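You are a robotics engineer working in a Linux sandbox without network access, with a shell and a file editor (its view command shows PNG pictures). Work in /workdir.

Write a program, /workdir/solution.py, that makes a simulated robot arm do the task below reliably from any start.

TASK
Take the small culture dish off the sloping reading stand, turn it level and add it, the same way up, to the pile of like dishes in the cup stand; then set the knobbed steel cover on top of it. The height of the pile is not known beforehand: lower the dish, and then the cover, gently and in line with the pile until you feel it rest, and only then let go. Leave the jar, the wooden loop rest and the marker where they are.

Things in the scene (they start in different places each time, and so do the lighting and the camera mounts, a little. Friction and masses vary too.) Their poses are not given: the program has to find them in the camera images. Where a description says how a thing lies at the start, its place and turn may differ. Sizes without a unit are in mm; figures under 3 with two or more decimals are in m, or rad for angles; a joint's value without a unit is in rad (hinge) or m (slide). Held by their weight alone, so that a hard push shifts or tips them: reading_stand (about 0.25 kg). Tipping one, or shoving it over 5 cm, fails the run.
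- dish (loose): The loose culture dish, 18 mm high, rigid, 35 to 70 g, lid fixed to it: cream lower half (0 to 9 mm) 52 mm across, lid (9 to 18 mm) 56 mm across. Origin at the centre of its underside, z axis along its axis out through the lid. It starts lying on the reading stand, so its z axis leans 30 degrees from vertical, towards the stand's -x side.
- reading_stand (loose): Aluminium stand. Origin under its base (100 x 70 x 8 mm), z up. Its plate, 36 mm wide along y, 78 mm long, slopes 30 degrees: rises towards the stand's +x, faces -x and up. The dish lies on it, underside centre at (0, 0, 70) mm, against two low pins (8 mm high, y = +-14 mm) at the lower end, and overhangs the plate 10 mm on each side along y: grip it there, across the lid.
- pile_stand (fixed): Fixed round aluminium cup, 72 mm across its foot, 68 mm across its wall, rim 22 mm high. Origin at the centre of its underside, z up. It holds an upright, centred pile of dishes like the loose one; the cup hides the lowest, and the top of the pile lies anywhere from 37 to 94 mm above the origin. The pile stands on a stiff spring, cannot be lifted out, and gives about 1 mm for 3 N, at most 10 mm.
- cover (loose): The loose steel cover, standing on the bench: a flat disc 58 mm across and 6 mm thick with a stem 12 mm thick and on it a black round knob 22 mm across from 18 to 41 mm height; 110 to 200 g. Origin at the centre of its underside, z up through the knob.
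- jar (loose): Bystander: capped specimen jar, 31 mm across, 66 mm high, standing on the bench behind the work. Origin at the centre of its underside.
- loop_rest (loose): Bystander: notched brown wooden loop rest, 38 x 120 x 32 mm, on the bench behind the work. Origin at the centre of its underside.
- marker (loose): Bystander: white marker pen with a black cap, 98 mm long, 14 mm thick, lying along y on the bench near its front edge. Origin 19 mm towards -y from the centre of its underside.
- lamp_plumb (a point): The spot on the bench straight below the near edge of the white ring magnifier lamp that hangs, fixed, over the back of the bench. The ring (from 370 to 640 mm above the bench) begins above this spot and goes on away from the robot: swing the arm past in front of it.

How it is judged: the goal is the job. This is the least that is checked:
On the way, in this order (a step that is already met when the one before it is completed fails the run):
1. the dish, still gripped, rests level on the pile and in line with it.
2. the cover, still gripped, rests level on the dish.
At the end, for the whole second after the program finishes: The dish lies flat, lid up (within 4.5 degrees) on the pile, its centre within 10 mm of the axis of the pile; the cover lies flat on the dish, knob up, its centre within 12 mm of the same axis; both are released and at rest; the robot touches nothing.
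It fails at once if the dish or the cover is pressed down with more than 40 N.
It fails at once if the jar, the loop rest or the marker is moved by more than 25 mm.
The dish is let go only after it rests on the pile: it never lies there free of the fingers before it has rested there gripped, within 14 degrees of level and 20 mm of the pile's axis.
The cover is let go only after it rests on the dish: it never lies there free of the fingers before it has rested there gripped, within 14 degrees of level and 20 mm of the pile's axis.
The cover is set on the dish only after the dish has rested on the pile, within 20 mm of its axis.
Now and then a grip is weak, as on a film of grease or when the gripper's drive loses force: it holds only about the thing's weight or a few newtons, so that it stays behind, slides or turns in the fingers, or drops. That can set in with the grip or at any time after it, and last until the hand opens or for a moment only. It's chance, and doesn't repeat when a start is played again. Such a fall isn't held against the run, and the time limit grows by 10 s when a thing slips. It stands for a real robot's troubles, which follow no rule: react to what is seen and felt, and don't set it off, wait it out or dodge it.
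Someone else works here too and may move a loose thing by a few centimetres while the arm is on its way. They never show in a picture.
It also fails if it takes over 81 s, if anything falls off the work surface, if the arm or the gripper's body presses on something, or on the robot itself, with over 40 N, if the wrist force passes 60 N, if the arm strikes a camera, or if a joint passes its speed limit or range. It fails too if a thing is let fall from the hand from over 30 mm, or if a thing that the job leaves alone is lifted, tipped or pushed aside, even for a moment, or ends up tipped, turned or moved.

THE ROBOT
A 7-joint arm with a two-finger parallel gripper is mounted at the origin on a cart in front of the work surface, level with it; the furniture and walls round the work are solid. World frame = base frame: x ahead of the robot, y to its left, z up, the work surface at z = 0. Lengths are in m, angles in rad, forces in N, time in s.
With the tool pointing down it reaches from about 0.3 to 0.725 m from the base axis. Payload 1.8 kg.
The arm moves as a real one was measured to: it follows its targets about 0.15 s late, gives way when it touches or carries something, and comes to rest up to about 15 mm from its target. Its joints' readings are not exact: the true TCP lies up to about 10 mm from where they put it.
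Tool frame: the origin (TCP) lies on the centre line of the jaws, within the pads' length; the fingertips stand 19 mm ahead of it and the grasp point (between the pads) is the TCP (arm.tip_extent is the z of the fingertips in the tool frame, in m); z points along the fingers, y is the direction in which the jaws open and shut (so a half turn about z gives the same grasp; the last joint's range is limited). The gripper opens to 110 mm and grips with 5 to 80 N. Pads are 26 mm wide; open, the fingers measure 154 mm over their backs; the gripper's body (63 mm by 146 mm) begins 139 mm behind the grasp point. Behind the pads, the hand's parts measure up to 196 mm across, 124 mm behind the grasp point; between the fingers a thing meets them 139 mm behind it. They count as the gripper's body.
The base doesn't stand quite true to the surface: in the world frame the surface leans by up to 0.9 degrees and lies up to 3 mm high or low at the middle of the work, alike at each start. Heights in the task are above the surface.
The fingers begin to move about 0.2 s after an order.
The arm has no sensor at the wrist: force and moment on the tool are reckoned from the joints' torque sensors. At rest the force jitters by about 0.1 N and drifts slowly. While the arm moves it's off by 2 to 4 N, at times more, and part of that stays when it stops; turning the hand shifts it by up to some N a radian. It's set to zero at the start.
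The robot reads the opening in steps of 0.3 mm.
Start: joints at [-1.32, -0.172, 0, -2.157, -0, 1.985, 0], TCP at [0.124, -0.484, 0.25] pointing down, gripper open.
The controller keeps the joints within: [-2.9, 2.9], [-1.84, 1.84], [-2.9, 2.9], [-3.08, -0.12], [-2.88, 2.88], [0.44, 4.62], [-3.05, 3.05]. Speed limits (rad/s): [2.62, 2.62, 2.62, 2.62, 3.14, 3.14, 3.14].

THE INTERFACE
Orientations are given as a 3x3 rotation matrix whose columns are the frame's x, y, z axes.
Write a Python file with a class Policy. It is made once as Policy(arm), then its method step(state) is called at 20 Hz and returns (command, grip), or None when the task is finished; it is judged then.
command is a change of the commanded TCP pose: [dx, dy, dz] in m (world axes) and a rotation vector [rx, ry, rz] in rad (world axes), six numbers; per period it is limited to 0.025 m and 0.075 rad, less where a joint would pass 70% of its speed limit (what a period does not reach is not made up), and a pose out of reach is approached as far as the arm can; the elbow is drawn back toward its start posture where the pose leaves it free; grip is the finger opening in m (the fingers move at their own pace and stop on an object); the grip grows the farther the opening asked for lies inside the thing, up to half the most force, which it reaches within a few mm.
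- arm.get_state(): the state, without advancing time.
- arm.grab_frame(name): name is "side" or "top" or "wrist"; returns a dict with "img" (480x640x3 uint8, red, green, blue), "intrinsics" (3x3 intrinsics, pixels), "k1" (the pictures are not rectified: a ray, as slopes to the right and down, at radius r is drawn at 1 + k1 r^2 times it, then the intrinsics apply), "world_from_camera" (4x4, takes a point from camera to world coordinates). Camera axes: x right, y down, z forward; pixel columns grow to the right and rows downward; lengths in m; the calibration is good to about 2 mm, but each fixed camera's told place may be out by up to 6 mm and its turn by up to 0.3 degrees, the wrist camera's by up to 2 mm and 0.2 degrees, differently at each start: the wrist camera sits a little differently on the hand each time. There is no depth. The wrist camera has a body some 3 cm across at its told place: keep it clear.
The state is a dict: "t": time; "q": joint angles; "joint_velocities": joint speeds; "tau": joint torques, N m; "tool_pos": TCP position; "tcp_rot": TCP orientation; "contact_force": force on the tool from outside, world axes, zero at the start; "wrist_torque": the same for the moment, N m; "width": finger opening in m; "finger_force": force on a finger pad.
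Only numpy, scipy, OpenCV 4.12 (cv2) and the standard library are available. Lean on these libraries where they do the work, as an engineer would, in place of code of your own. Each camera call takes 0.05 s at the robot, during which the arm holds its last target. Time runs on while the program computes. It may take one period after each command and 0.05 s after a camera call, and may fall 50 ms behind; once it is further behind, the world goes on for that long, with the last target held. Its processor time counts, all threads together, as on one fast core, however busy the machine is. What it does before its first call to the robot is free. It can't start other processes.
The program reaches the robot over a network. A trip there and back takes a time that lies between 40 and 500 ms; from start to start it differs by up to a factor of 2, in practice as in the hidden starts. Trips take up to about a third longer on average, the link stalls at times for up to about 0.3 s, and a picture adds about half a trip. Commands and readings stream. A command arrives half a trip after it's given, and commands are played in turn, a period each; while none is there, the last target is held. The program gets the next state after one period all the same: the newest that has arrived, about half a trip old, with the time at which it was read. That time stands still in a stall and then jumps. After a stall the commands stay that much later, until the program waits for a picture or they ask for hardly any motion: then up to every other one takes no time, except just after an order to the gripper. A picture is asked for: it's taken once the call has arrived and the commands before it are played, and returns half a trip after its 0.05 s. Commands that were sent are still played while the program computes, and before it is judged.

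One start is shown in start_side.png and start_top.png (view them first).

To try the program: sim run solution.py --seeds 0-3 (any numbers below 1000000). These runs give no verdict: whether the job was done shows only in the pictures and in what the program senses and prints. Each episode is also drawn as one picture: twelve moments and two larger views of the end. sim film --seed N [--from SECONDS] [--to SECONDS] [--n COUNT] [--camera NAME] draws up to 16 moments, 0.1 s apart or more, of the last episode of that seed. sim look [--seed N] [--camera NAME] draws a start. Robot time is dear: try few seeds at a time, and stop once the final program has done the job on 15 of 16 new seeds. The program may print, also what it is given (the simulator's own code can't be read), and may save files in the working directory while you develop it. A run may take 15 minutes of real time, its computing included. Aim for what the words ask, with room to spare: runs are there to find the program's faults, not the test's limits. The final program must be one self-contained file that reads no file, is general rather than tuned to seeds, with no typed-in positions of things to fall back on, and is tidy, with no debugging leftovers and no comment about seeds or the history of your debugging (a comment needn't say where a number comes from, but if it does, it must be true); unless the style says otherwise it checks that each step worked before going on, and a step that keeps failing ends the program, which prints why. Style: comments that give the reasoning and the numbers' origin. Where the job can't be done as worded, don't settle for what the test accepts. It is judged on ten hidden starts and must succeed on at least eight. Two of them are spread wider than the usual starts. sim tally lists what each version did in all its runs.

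View /workdir/start_side.png

View /workdir/start_top.png

```bash
cd /workdir; ls -la; sim --help; sim run --help; sim look --help; sim film --help; nproc; python3 -c "import numpy, scipy, cv2; print(numpy.__version__, scipy.__version__, cv2.__version__)"
```

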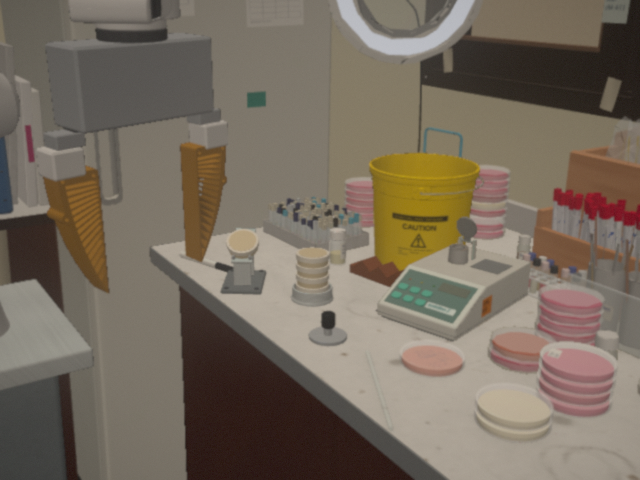

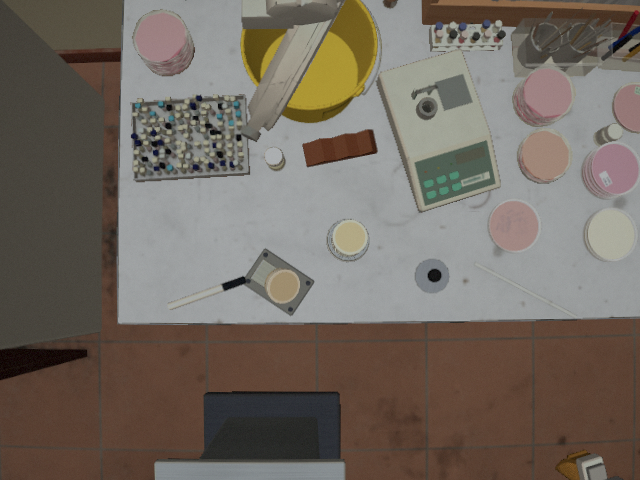

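```text
total 816
drwxr-xr-x  3 agent agent   4096 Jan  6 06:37 .
drwxr-xr-x 23 root  root    4096 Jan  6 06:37 ..
drwxr-xr-x  2 agent agent   4096 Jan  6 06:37 pics
-rw-r--r--  1 agent agent 387470 Jan  1  1970 start_side.png
-rw-r--r--  1 agent agent 432641 Jan  1  1970 start_top.png
usage: sim [-h] {run,look,film,tally} ...

positional arguments:
  {run,look,film,tally}

options:
  -h, --help            show this help message and exit
usage: sim run [-h] [--seeds SEEDS] [--film] program

positional arguments:
  program

options:
  -h, --help     show this help message and exit
  --seeds SEEDS
  --film
usage: sim look [-h] [--seed SEED] [--camera CAMERA]

options:
  -h, --help       show this help message and exit
  --seed SEED
  --camera CAMERA
usage: sim film [-h] [--seed SEED] [--from START] [--to STOP] [--n N]
                [--camera CAMERA]

options:
  -h, --help       show this help message and exit
  --seed SEED
  --from START
  --to STOP
  --n N
  --camera CAMERA
4
2.3.5 1.16.1 4.12.0
```

```bash
cd /workdir; sim tally; for s in 1 2; do for c in top side wrist; do sim look --seed $s --camera $c; done; done; ls -la pics
```

```text
no runs yet
picture: /workdir/pics/look_1.png
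picture: /workdir/pics/look_2.png
picture: /workdir/pics/look_3.png
picture: /workdir/pics/look_4.png
picture: /workdir/pics/look_5.png
picture: /workdir/pics/look_6.png
total 2556
drwxr-xr-x 2 agent agent   4096 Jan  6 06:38 .
drwxr-xr-x 3 agent agent   4096 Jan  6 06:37 ..
-rw-r--r-- 1 agent agent 437733 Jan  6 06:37 look_1.png
-rw-r--r-- 1 agent agent 402824 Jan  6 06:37 look_2.png
-rw-r--r-- 1 agent agent 447322 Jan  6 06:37 look_3.png
-rw-r--r-- 1 agent agent 443769 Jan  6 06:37 look_4.png
-rw-r--r-- 1 agent agent 406704 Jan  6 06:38 look_5.png
-rw-r--r-- 1 agent agent 455133 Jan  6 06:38 look_6.png
```

View /workdir/pics/look_1.png

View /workdir/pics/look_2.png

View /workdir/pics/look_3.png

View /workdir/pics/look_4.png

View /workdir/pics/look_5.png

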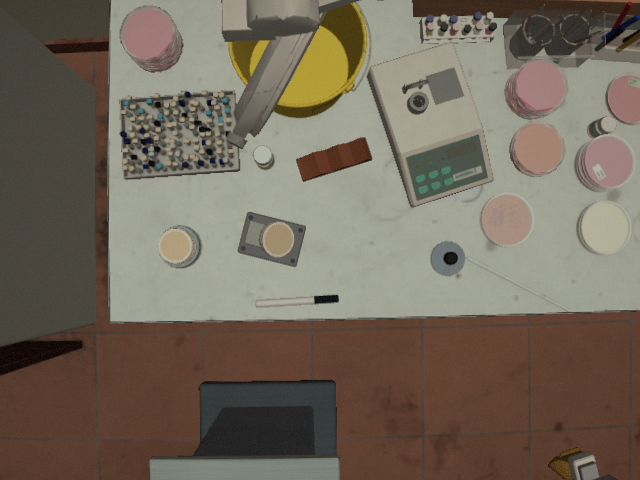

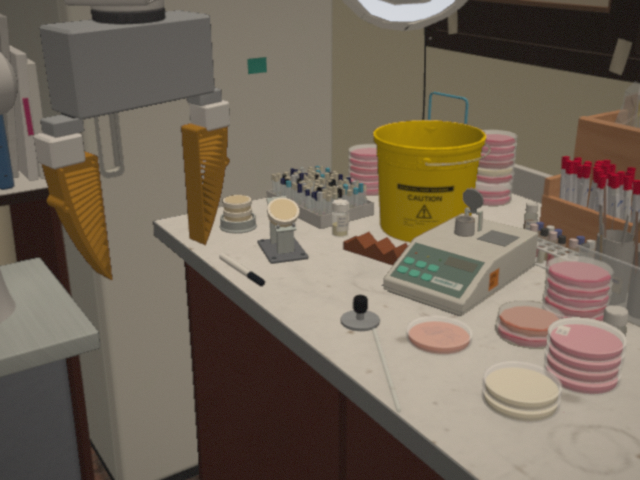

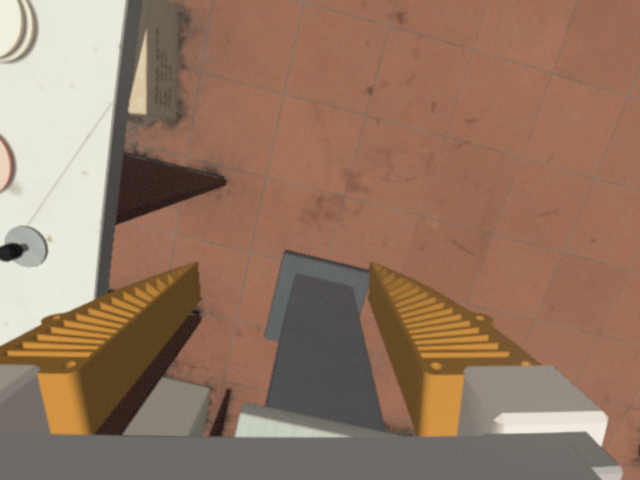

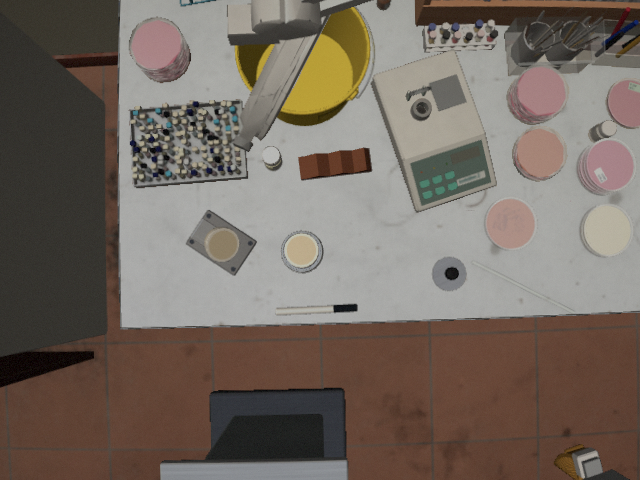

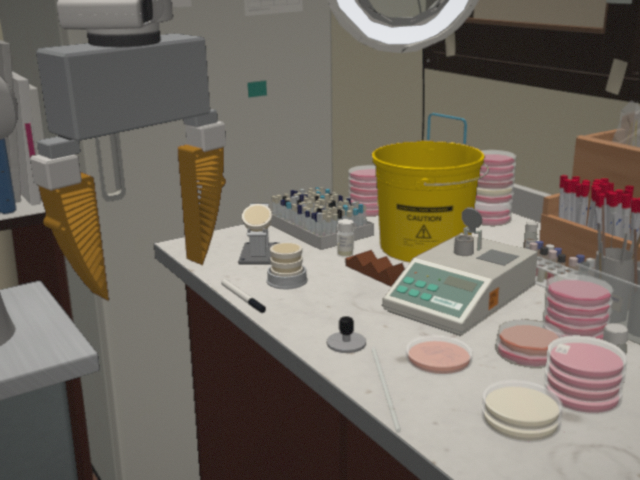

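```bash
cd /workdir; mkdir -p looks; for s in $(seq 3 22); do for c in top side; do p=$(sim look --seed $s --camera $c | sed 's/picture: //'); mv $p looks/${c}_$s.png; done; done
python3 - <<'E'
import cv2,numpy as np
ims=[cv2.imread(f'looks/top_{s}.png')[120:340,100:520] for s in range(3,23)]
cv2.imwrite('m.png',np.vstack([np.hstack(ims[i*4:i*4+4]) for i in range(5)]))
ims=[cv2.imread(f'looks/side_{s}.png')[160:380,100:520] for s in range(3,23)]
cv2.imwrite('m2.png',np.vstack([np.hstack(ims[i*4:i*4+4]) for i in range(5)]))
E
cat > probe0.py <<'E'
import numpy as np, pickle
class Policy:
    def __init__(s, arm):
        s.arm=arm; s.n=0
        np.set_printoptions(precision=4,suppress=True)
        print([a for a in dir(arm) if not a.startswith('_')], arm.tip_extent)
    def step(s, st):
        print(st)
        for c in ('top','side','wrist'):
            f=s.arm.grab_frame(c); print(c,{k:v for k,v in f.items() if k!='img'}, s.arm.get_state()['t'])
        return None
E
sim run probe0.py --seeds 1
```

View /workdir/m.png

View /workdir/m2.png

```text
seed 1: ran (1.72 s)
  peaks (forces smoothed over 0.04 s; joint_speed as a share of its limit): {'wrist_N': 0.07, 'joint_speed': 0.0}
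  printed:
    ['Unreachable', 'get_state', 'grab_frame', 'tip_extent'] 0.019
    {'t': 0.0, 'q': array([-1.32  , -0.1726,  0.    , -2.1585,  0.    ,  1.9852, -0.    ]), 'joint_velocities': array([-0.0005, -0.0004,  0.0007,  0.0001,  0.0005,  0.0004,  0.0003]), 'tau': array([ -0.0864, -26.6227,  -0.2479,  25.4156,   0.764 ,   2.711 ,
             0.0382]), 'tool_pos': array([ 0.124 , -0.4838,  0.2498]), 'tcp_rot': array([[ 0.2482, -0.9687, -0.0002],
           [-0.9687, -0.2482,  0.0007],
           [-0.0007,  0.    , -1.    ]]), 'contact_force': array([0., 0., 0.]), 'wrist_torque': array([ 0.0041, -0.0095,  0.0028]), 'finger_force': 0.0, 'width': 0.11058000000000001}
    top {'intrinsics': array([[837.6336,   0.    , 316.4841],
           [  0.    , 837.6336, 236.2533],
           [  0.    ,   0.    ,   1.    ]]), 'k1': -0.22867359304873724, 'world_from_camera': array([[-0.0193, -0.999 ,  0.0395,  0.4592],
           [-0.9998,  0.0193,  0.0007, -0.123 ],
           [-0.0014, -0.0395, -0.9992,  1.3782],
           [ 0.    ,  0.    ,  0.    ,  1.    ]])} 0.1167
    side {'intrinsics': array([[777.9693,   0.    , 310.7191],
           [  0.    , 777.9693, 233.4465],
           [  0.    ,   0.    ,   1.    ]]), 'k1': 0.10988632280419688, 'world_from_camera': array([[ 0.8447, -0.2074,  0.4934, -0.1174],
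           [-0.5351, -0.3047,  0.7879, -1.1715],
           [-0.0131, -0.9296, -0.3684,  0.5363],
           [ 0.    ,  0.    ,  0.    ,  1.    ]])} 0.2583
    wrist {'intrinsics': array([[358.8032,   0.    , 316.4957],
           [  0.    , 358.8032, 242.3394],
           [  0.    ,   0.    ,   1.    ]]), 'k1': -0.03151021772560025, 'world_from_camera': array([[-0.9688, -0.2406, -0.0601,  0.124 ],
           [-0.248 ,  0.9415,  0.2282, -0.564 ],
           [ 0.0017,  0.236 , -0.9718,  0.4513],
           [ 0.    ,  0.    ,  0.    ,  1.    ]])} 0.3917
1 run
```

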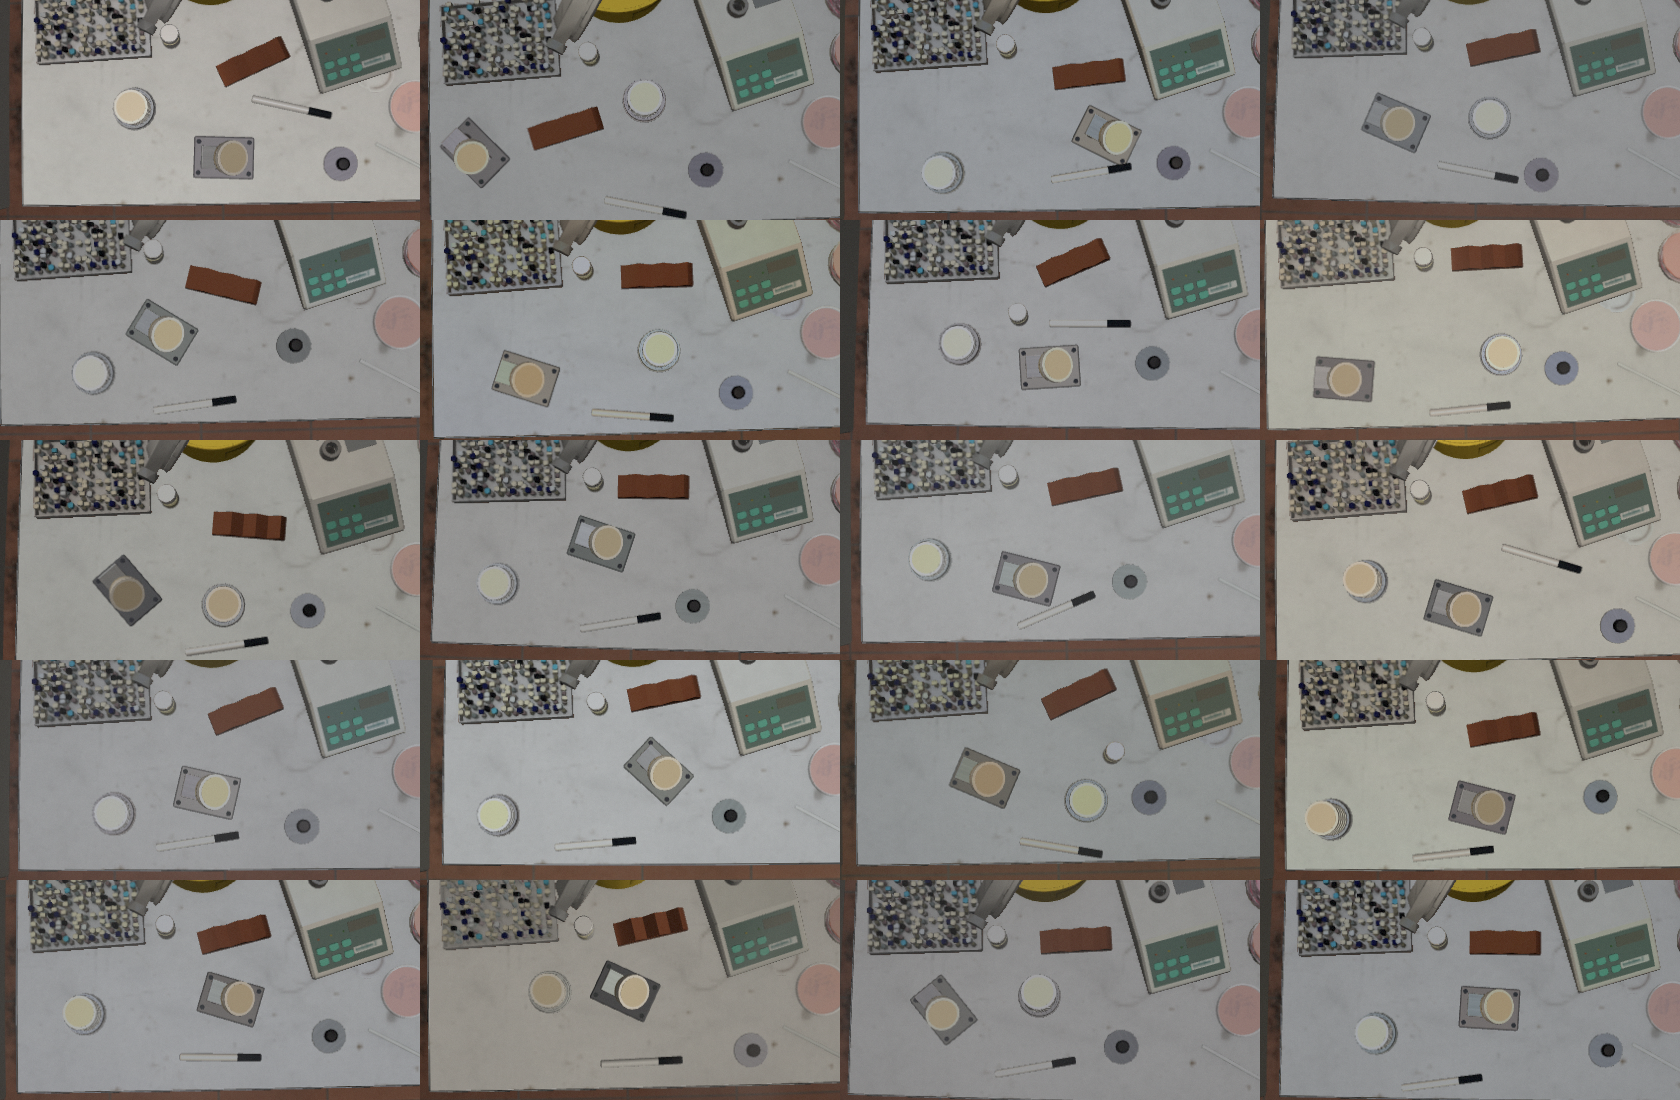

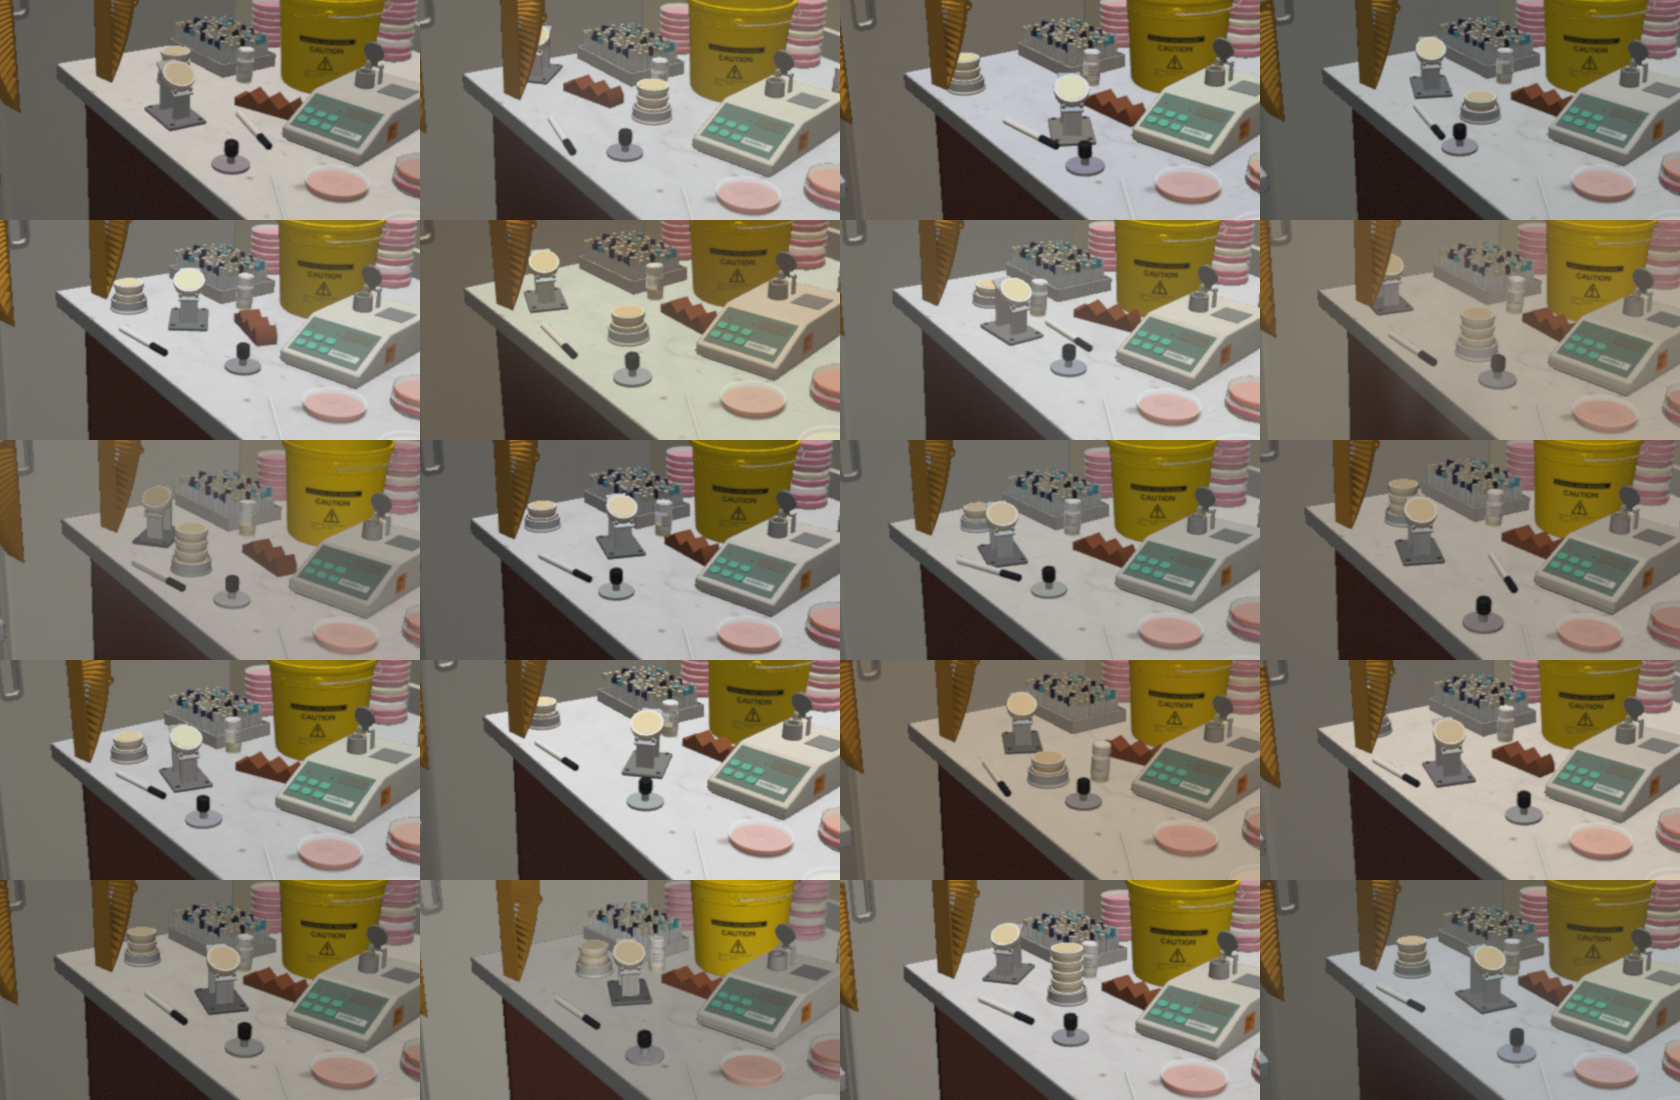

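```bash
cd /workdir; cat > t0.py <<'E'
import numpy as np, cv2
np.set_printoptions(precision=4,suppress=True)
K=np.array([[837.6336,0,316.4841],[0,837.6336,236.2533],[0,0,1]]);k1=-0.22867
T=np.array([[-0.0193,-0.999,0.0395,0.4592],[-0.9998,0.0193,0.0007,-0.123],[-0.0014,-0.0395,-0.9992,1.3782],[0,0,0,1]])
def bp(u,v,z):
    x=cv2.undistortPoints(np.array([[[u,v]]],float),K,np.array([k1,0,0,0]))[0,0]
    d=T[:3,:3]@np.r_[x,1]; return T[:3,3]+d*(z-T[2,3])/d[2]
print('dish',bp(277,239,.0856),'pile',bp(175,245,.055),'cover',bp(450,258,.041))
c=[bp(*p,.008) for p in [(247,212),(306,224),(297,266),(238,254)]];print(c, np.degrees(np.arctan2(*(c[0]-c[1])[1::-1])))
for z in (.45,.5,.55,.6): print('lamp',bp(235,141,z))
print(bp(110,320,0),bp(600,312,0),bp(130,178,.03),bp(240,170,.03),bp(413,206,.03),bp(492,182,.03),bp(507,220,0.01))
def fk(q):
    a=[0,0,0,.0825,-.0825,0,.088];d=[.333,0,.316,0,.384,0,0];al=[0,-1,1,1,-1,1,1]
    M=np.eye(4)
    for i in range(7):
        ca,sa=np.cos(al[i]*np.pi/2),np.sin(al[i]*np.pi/2);c,s=np.cos(q[i]),np.sin(q[i])
        M=M@np.array([[c,-s,0,a[i]],[s*ca,c*ca,-sa,-sa*d[i]],[s*sa,c*sa,ca,ca*d[i]],[0,0,0,1]])
    return M
print(fk([-1.32,-0.1726,0,-2.1585,0,1.9852,0]))
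a=cv2.imread('pics/look_1.png')[0:340,100:520];b=cv2.imread('pics/look_2.png')[0:340,100:520]
cv2.imwrite('m.png',cv2.resize(a,None,fx=3,fy=3,interpolation=cv2.INTER_CUBIC))
E
python3 t0.py
```

View /workdir/m.png

```text
dish [ 0.5072 -0.061   0.0856] pile [0.5019 0.1033 0.055 ] cover [ 0.473  -0.3357  0.041 ]
[array([ 0.5554, -0.0087,  0.008 ]), array([ 0.5338, -0.1053,  0.008 ]), array([ 0.4653, -0.0892,  0.008 ]), array([0.4867, 0.0072, 0.008 ])] 77.36389203899643
lamp [ 0.6044 -0.0332  0.45  ]
lamp [ 0.5966 -0.038   0.5   ]
lamp [ 0.5888 -0.0428  0.55  ]
lamp [ 0.5809 -0.0477  0.6   ]
[0.3805 0.2251 0.    ] [ 0.3763 -0.5987  0.    ] [0.6138 0.1813 0.03  ] [ 0.6224 -0.0001  0.03  ] [ 0.5585 -0.2792  0.03  ] [ 0.5956 -0.4103  0.03  ] [ 0.5341 -0.4379  0.01  ]
[[ 0.2482 -0.9687 -0.0002  0.124 ]
 [-0.9687 -0.2482  0.0007 -0.484 ]
 [-0.0007  0.     -1.      0.579 ]
 [ 0.      0.      0.      1.    ]]
```

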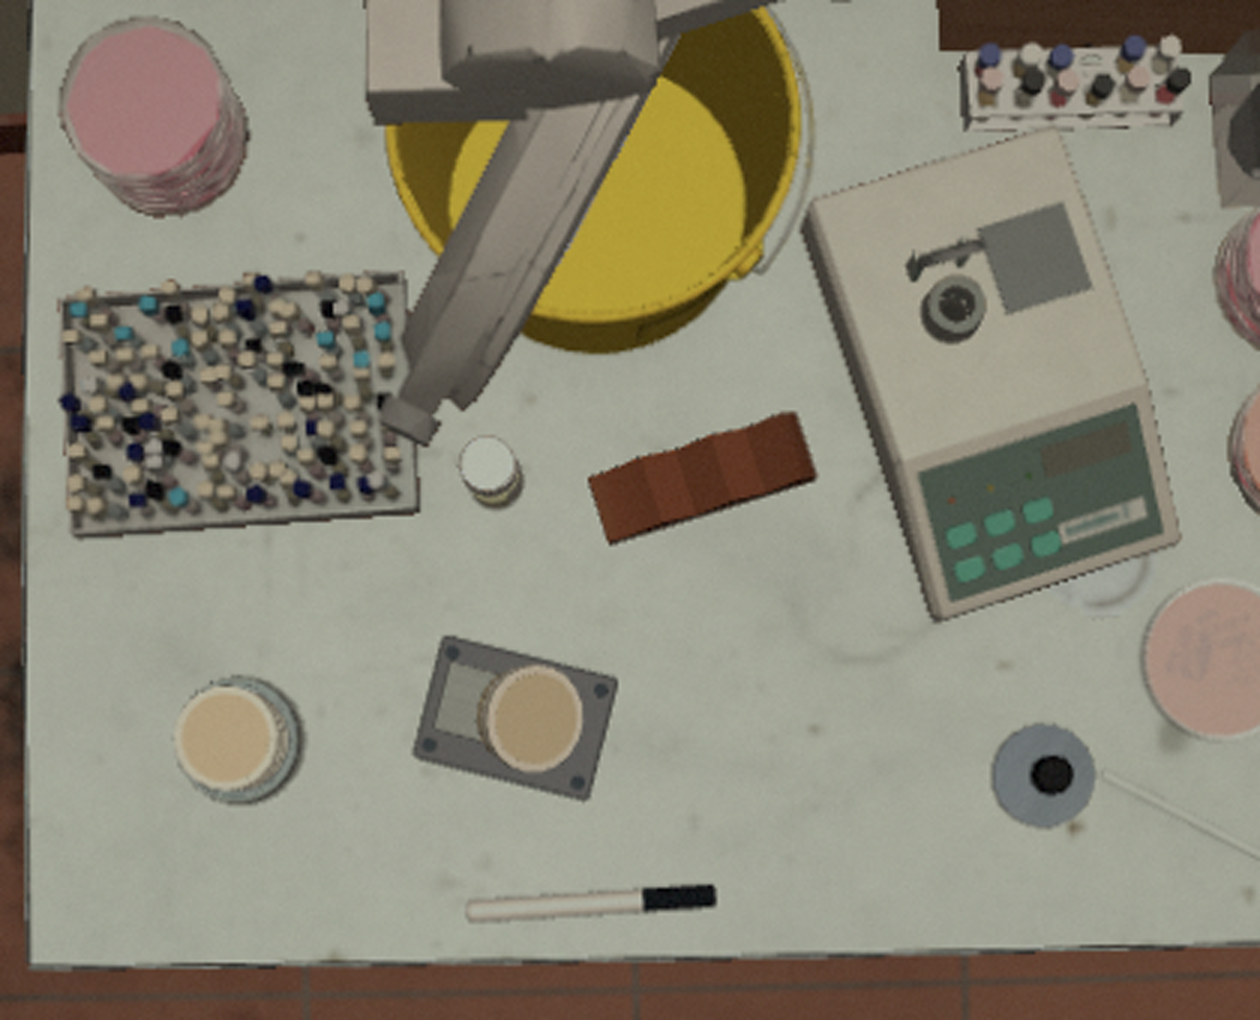

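```bash
cd /workdir; mkdir -p data; cat > probe1.py <<'E'
import numpy as np, pickle
from scipy.spatial.transform import Rotation as Rot
def down(yaw):
    c,s=np.cos(yaw),np.sin(yaw); return np.array([[c,s,0],[s,-c,0],[0,0,-1.]])
class Policy:
    def __init__(s, arm):
        s.arm=arm; s.g=None; s.log=[]; s.fr=[]; s.grip=.11
        np.set_printoptions(precision=4,suppress=True)
    def step(s, st):
        s.st=st
        if s.g is None:
            s.p=st['tool_pos'].copy(); s.R=st['tcp_rot'].copy(); s.g=s.run()
        try: c=next(s.g)
        except StopIteration:
            pickle.dump((s.log,s.fr),open('/workdir/data/probe1.pkl','wb')); return None
        s.log.append(dict(st,pc=s.p.copy(),Rc=s.R.copy(),grip=s.grip))
        return c,s.grip
    def go(s,p,R):
        c=np.r_[p-s.p,Rot.from_matrix(R@s.R.T).as_rotvec()]; s.p=p.copy(); s.R=R.copy(); return c
    def move(s,p,R,T):
        p=np.array(p,float);p0,R0=s.p.copy(),s.R.copy(); w=Rot.from_matrix(R@R0.T).as_rotvec(); n=int(T*20)
        for i in range(1,n+1):
            u=i/n;u=u*u*(3-2*u)
            yield s.go(p0+u*(p-p0),Rot.from_rotvec(u*w).as_matrix()@R0)
    def wait(s,T):
        for i in range(int(T*20)): yield np.zeros(6)
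    def snap(s,tag,cams=('wrist',)):
        print(tag,round(s.st['t'],2),'err',(s.st['tool_pos']-s.p)*1e3,np.degrees(Rot.from_matrix(s.st['tcp_rot']@s.R.T).as_rotvec()),'F',s.st['contact_force'],'q',s.st['q'])
        for c in cams: s.fr.append((tag,c,s.arm.grab_frame(c),s.arm.get_state()))
    def run(s):
        s.snap('start',('top','side','wrist'))
        yield from s.move([.42,-.33,.22],down(0),2.2)
        yield from s.wait(.8); s.snap('cover_far')
        yield from s.move([.473,-.336,.10],down(np.pi/2),2)
        yield from s.wait(.8); s.snap('cover_near')
        yield from s.move([.47,-.336,.2],down(np.pi/2),1)
        yield from s.move([.49,.103,.2],down(np.pi/2),2)
        yield from s.wait(.8); s.snap('pile_far')
        yield from s.move([.502,.103,.14],down(np.pi/2),1)
        yield from s.wait(.8); s.snap('pile_near',('wrist','side','top'))
        yaw=np.radians(77.4); ex=np.array([np.cos(yaw),np.sin(yaw),0]); ey=np.array([-ex[1],ex[0],0])
        R=Rot.from_rotvec(-ey*np.pi/6).as_matrix()@down(yaw); n=-R[:,2]; lid=np.array([.5072,-.061,.0856])
        yield from s.move([.49,.08,.2],down(yaw),1)
        yield from s.move(lid+n*.12,R,2)
        yield from s.wait(.8); s.snap('dish_far')
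        yield from s.move(lid+n*.06,R,1)
        yield from s.wait(.8); s.snap('dish_near',('wrist','side','top'))
        for k in range(3):
            yield from s.move(s.p+(lid+n*.06-s.st['tool_pos']),Rot.from_matrix(R@s.st['tcp_rot'].T@s.R).as_matrix(),.3)
            yield from s.wait(.8); s.snap('corr%d'%k)
        yield from s.move(s.p-n*.025,s.R,2.5)
        yield from s.wait(.8); s.snap('slow')
        yield from s.move(s.p+n*.04,s.R,1)
        for w in (.08,.056,.022,0.0):
            s.grip=w
            yield from s.wait(1.2); s.snap('w%d'%(w*1e3)); print(s.st['width'],s.st['finger_force'])
E
sim run probe1.py --seeds 1
```

```text
seed 1: ran (33.81 s, 0.12 s of it while the program computed)
  peaks (forces smoothed over 0.04 s; joint_speed as a share of its limit): {'wrist_N': 1.26, 'joint_speed': 0.35}
  printed:
    start 0.0 err [0. 0. 0.] [0. 0. 0.] F [0. 0. 0.] q [-1.32   -0.1726  0.     -2.1585  0.      1.9852 -0.    ]
    cover_far 3.39 err [-4.6093  4.5858  0.2419] [ 0.3981  0.3594 -0.9111] F [ 0.4128  6.7895 -0.122 ] q [-0.8493 -0.0601  0.1807 -2.1068  0.0139  2.0384 -0.6594]
    cover_near 6.33 err [-5.0662  7.2598  1.1271] [ 1.2047  0.4528 -1.0736] F [-6.3079  9.1501  0.6896] q [-0.7369  0.2149  0.1226 -2.0809 -0.0175  2.2757 -2.1574]
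    pile_far 10.28 err [-7.8539 -1.8031  0.8062] [0.1787 0.854  0.5533] F [-4.1277  7.4339  0.1619] q [-0.1168 -0.1481  0.3102 -2.2499  0.0587  2.094  -1.4203]
    pile_near 12.22 err [-6.3044  1.3174  0.5789] [0.8476 1.397  0.372 ] F [-4.0757  7.7021  0.4452] q [ 0.0243 -0.0211  0.1728 -2.2765  0.029   2.2344 -1.3984]
    dish_far 16.44 err [-2.0574 -3.517  -3.0589] [-1.4358  0.2354 -0.5834] F [-5.4613  6.0773  1.709 ] q [-0.2711  0.0126 -0.2423 -2.1638  0.5255  1.9717 -2.1139]
    dish_near 18.38 err [-6.4539  0.9948  0.7253] [0.0934 1.5623 0.4103] F [-4.3392  6.9909  2.7829] q [-0.3546  0.0761 -0.097  -2.2183  0.578   2.0567 -2.1398]
    corr0 19.91 err [-6.0014  0.9589  1.0463] [0.1624 1.5964 0.4339] F [-4.0783  5.7316  1.501 ] q [-0.3938  0.0761 -0.0564 -2.2244  0.5984  2.0825 -2.1584]
    corr1 21.16 err [-5.476   1.1015  0.8802] [0.2575 1.575  0.4107] F [-3.7402  4.9014  1.7968] q [-0.4189  0.0761 -0.0308 -2.2261  0.5984  2.0855 -2.1584]
    corr2 22.39 err [-4.795   1.3748  0.7463] [0.392  1.5129 0.374 ] F [-3.7044  4.9704  1.9933] q [-0.4351  0.0761 -0.0144 -2.2264  0.5984  2.0863 -2.1584]
    slow 25.84 err [-6.5781  1.1468  2.2848] [0.1201 1.497  0.4128] F [-3.2222  6.6961  2.95  ] q [-0.443   0.0955  0.0241 -2.2581  0.6185  2.1454 -2.1684]
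    w80 28.18 err [ 6.1372  0.5139 -3.7621] [ 0.025  -0.5425 -0.8347] F [-3.3541  6.216  -0.0584] q [-0.4837  0.0634  0.0249 -2.226   0.6169  2.1067 -2.1691]
    0.08002500000000001 0.0
    w56 29.52 err [ 6.1293  0.5093 -3.7701] [ 0.0232 -0.5415 -0.8325] F [-3.3038  6.2256 -0.0975] q [-0.4837  0.0634  0.0249 -2.226   0.6169  2.1067 -2.1691]
    0.055872000000000005 0.0
    w22 30.88 err [ 6.1233  0.5016 -3.7719] [ 0.0217 -0.541  -0.8314] F [-3.2375  6.4185 -0.1515] q [-0.4837  0.0634  0.0249 -2.226   0.6169  2.1067 -2.1691]
    0.022116000000000004 0.0
    w0 32.22 err [ 6.1177  0.4989 -3.775 ] [ 0.0208 -0.5404 -0.8303] F [-3.4937  6.3362 -0.0815] q [-0.4837  0.0634  0.0249 -2.226   0.6168  2.1067 -2.1691]
    0.000582 0.0
seed 1 drawn, picture: /workdir/pics/film_2_1.png
1 run
```

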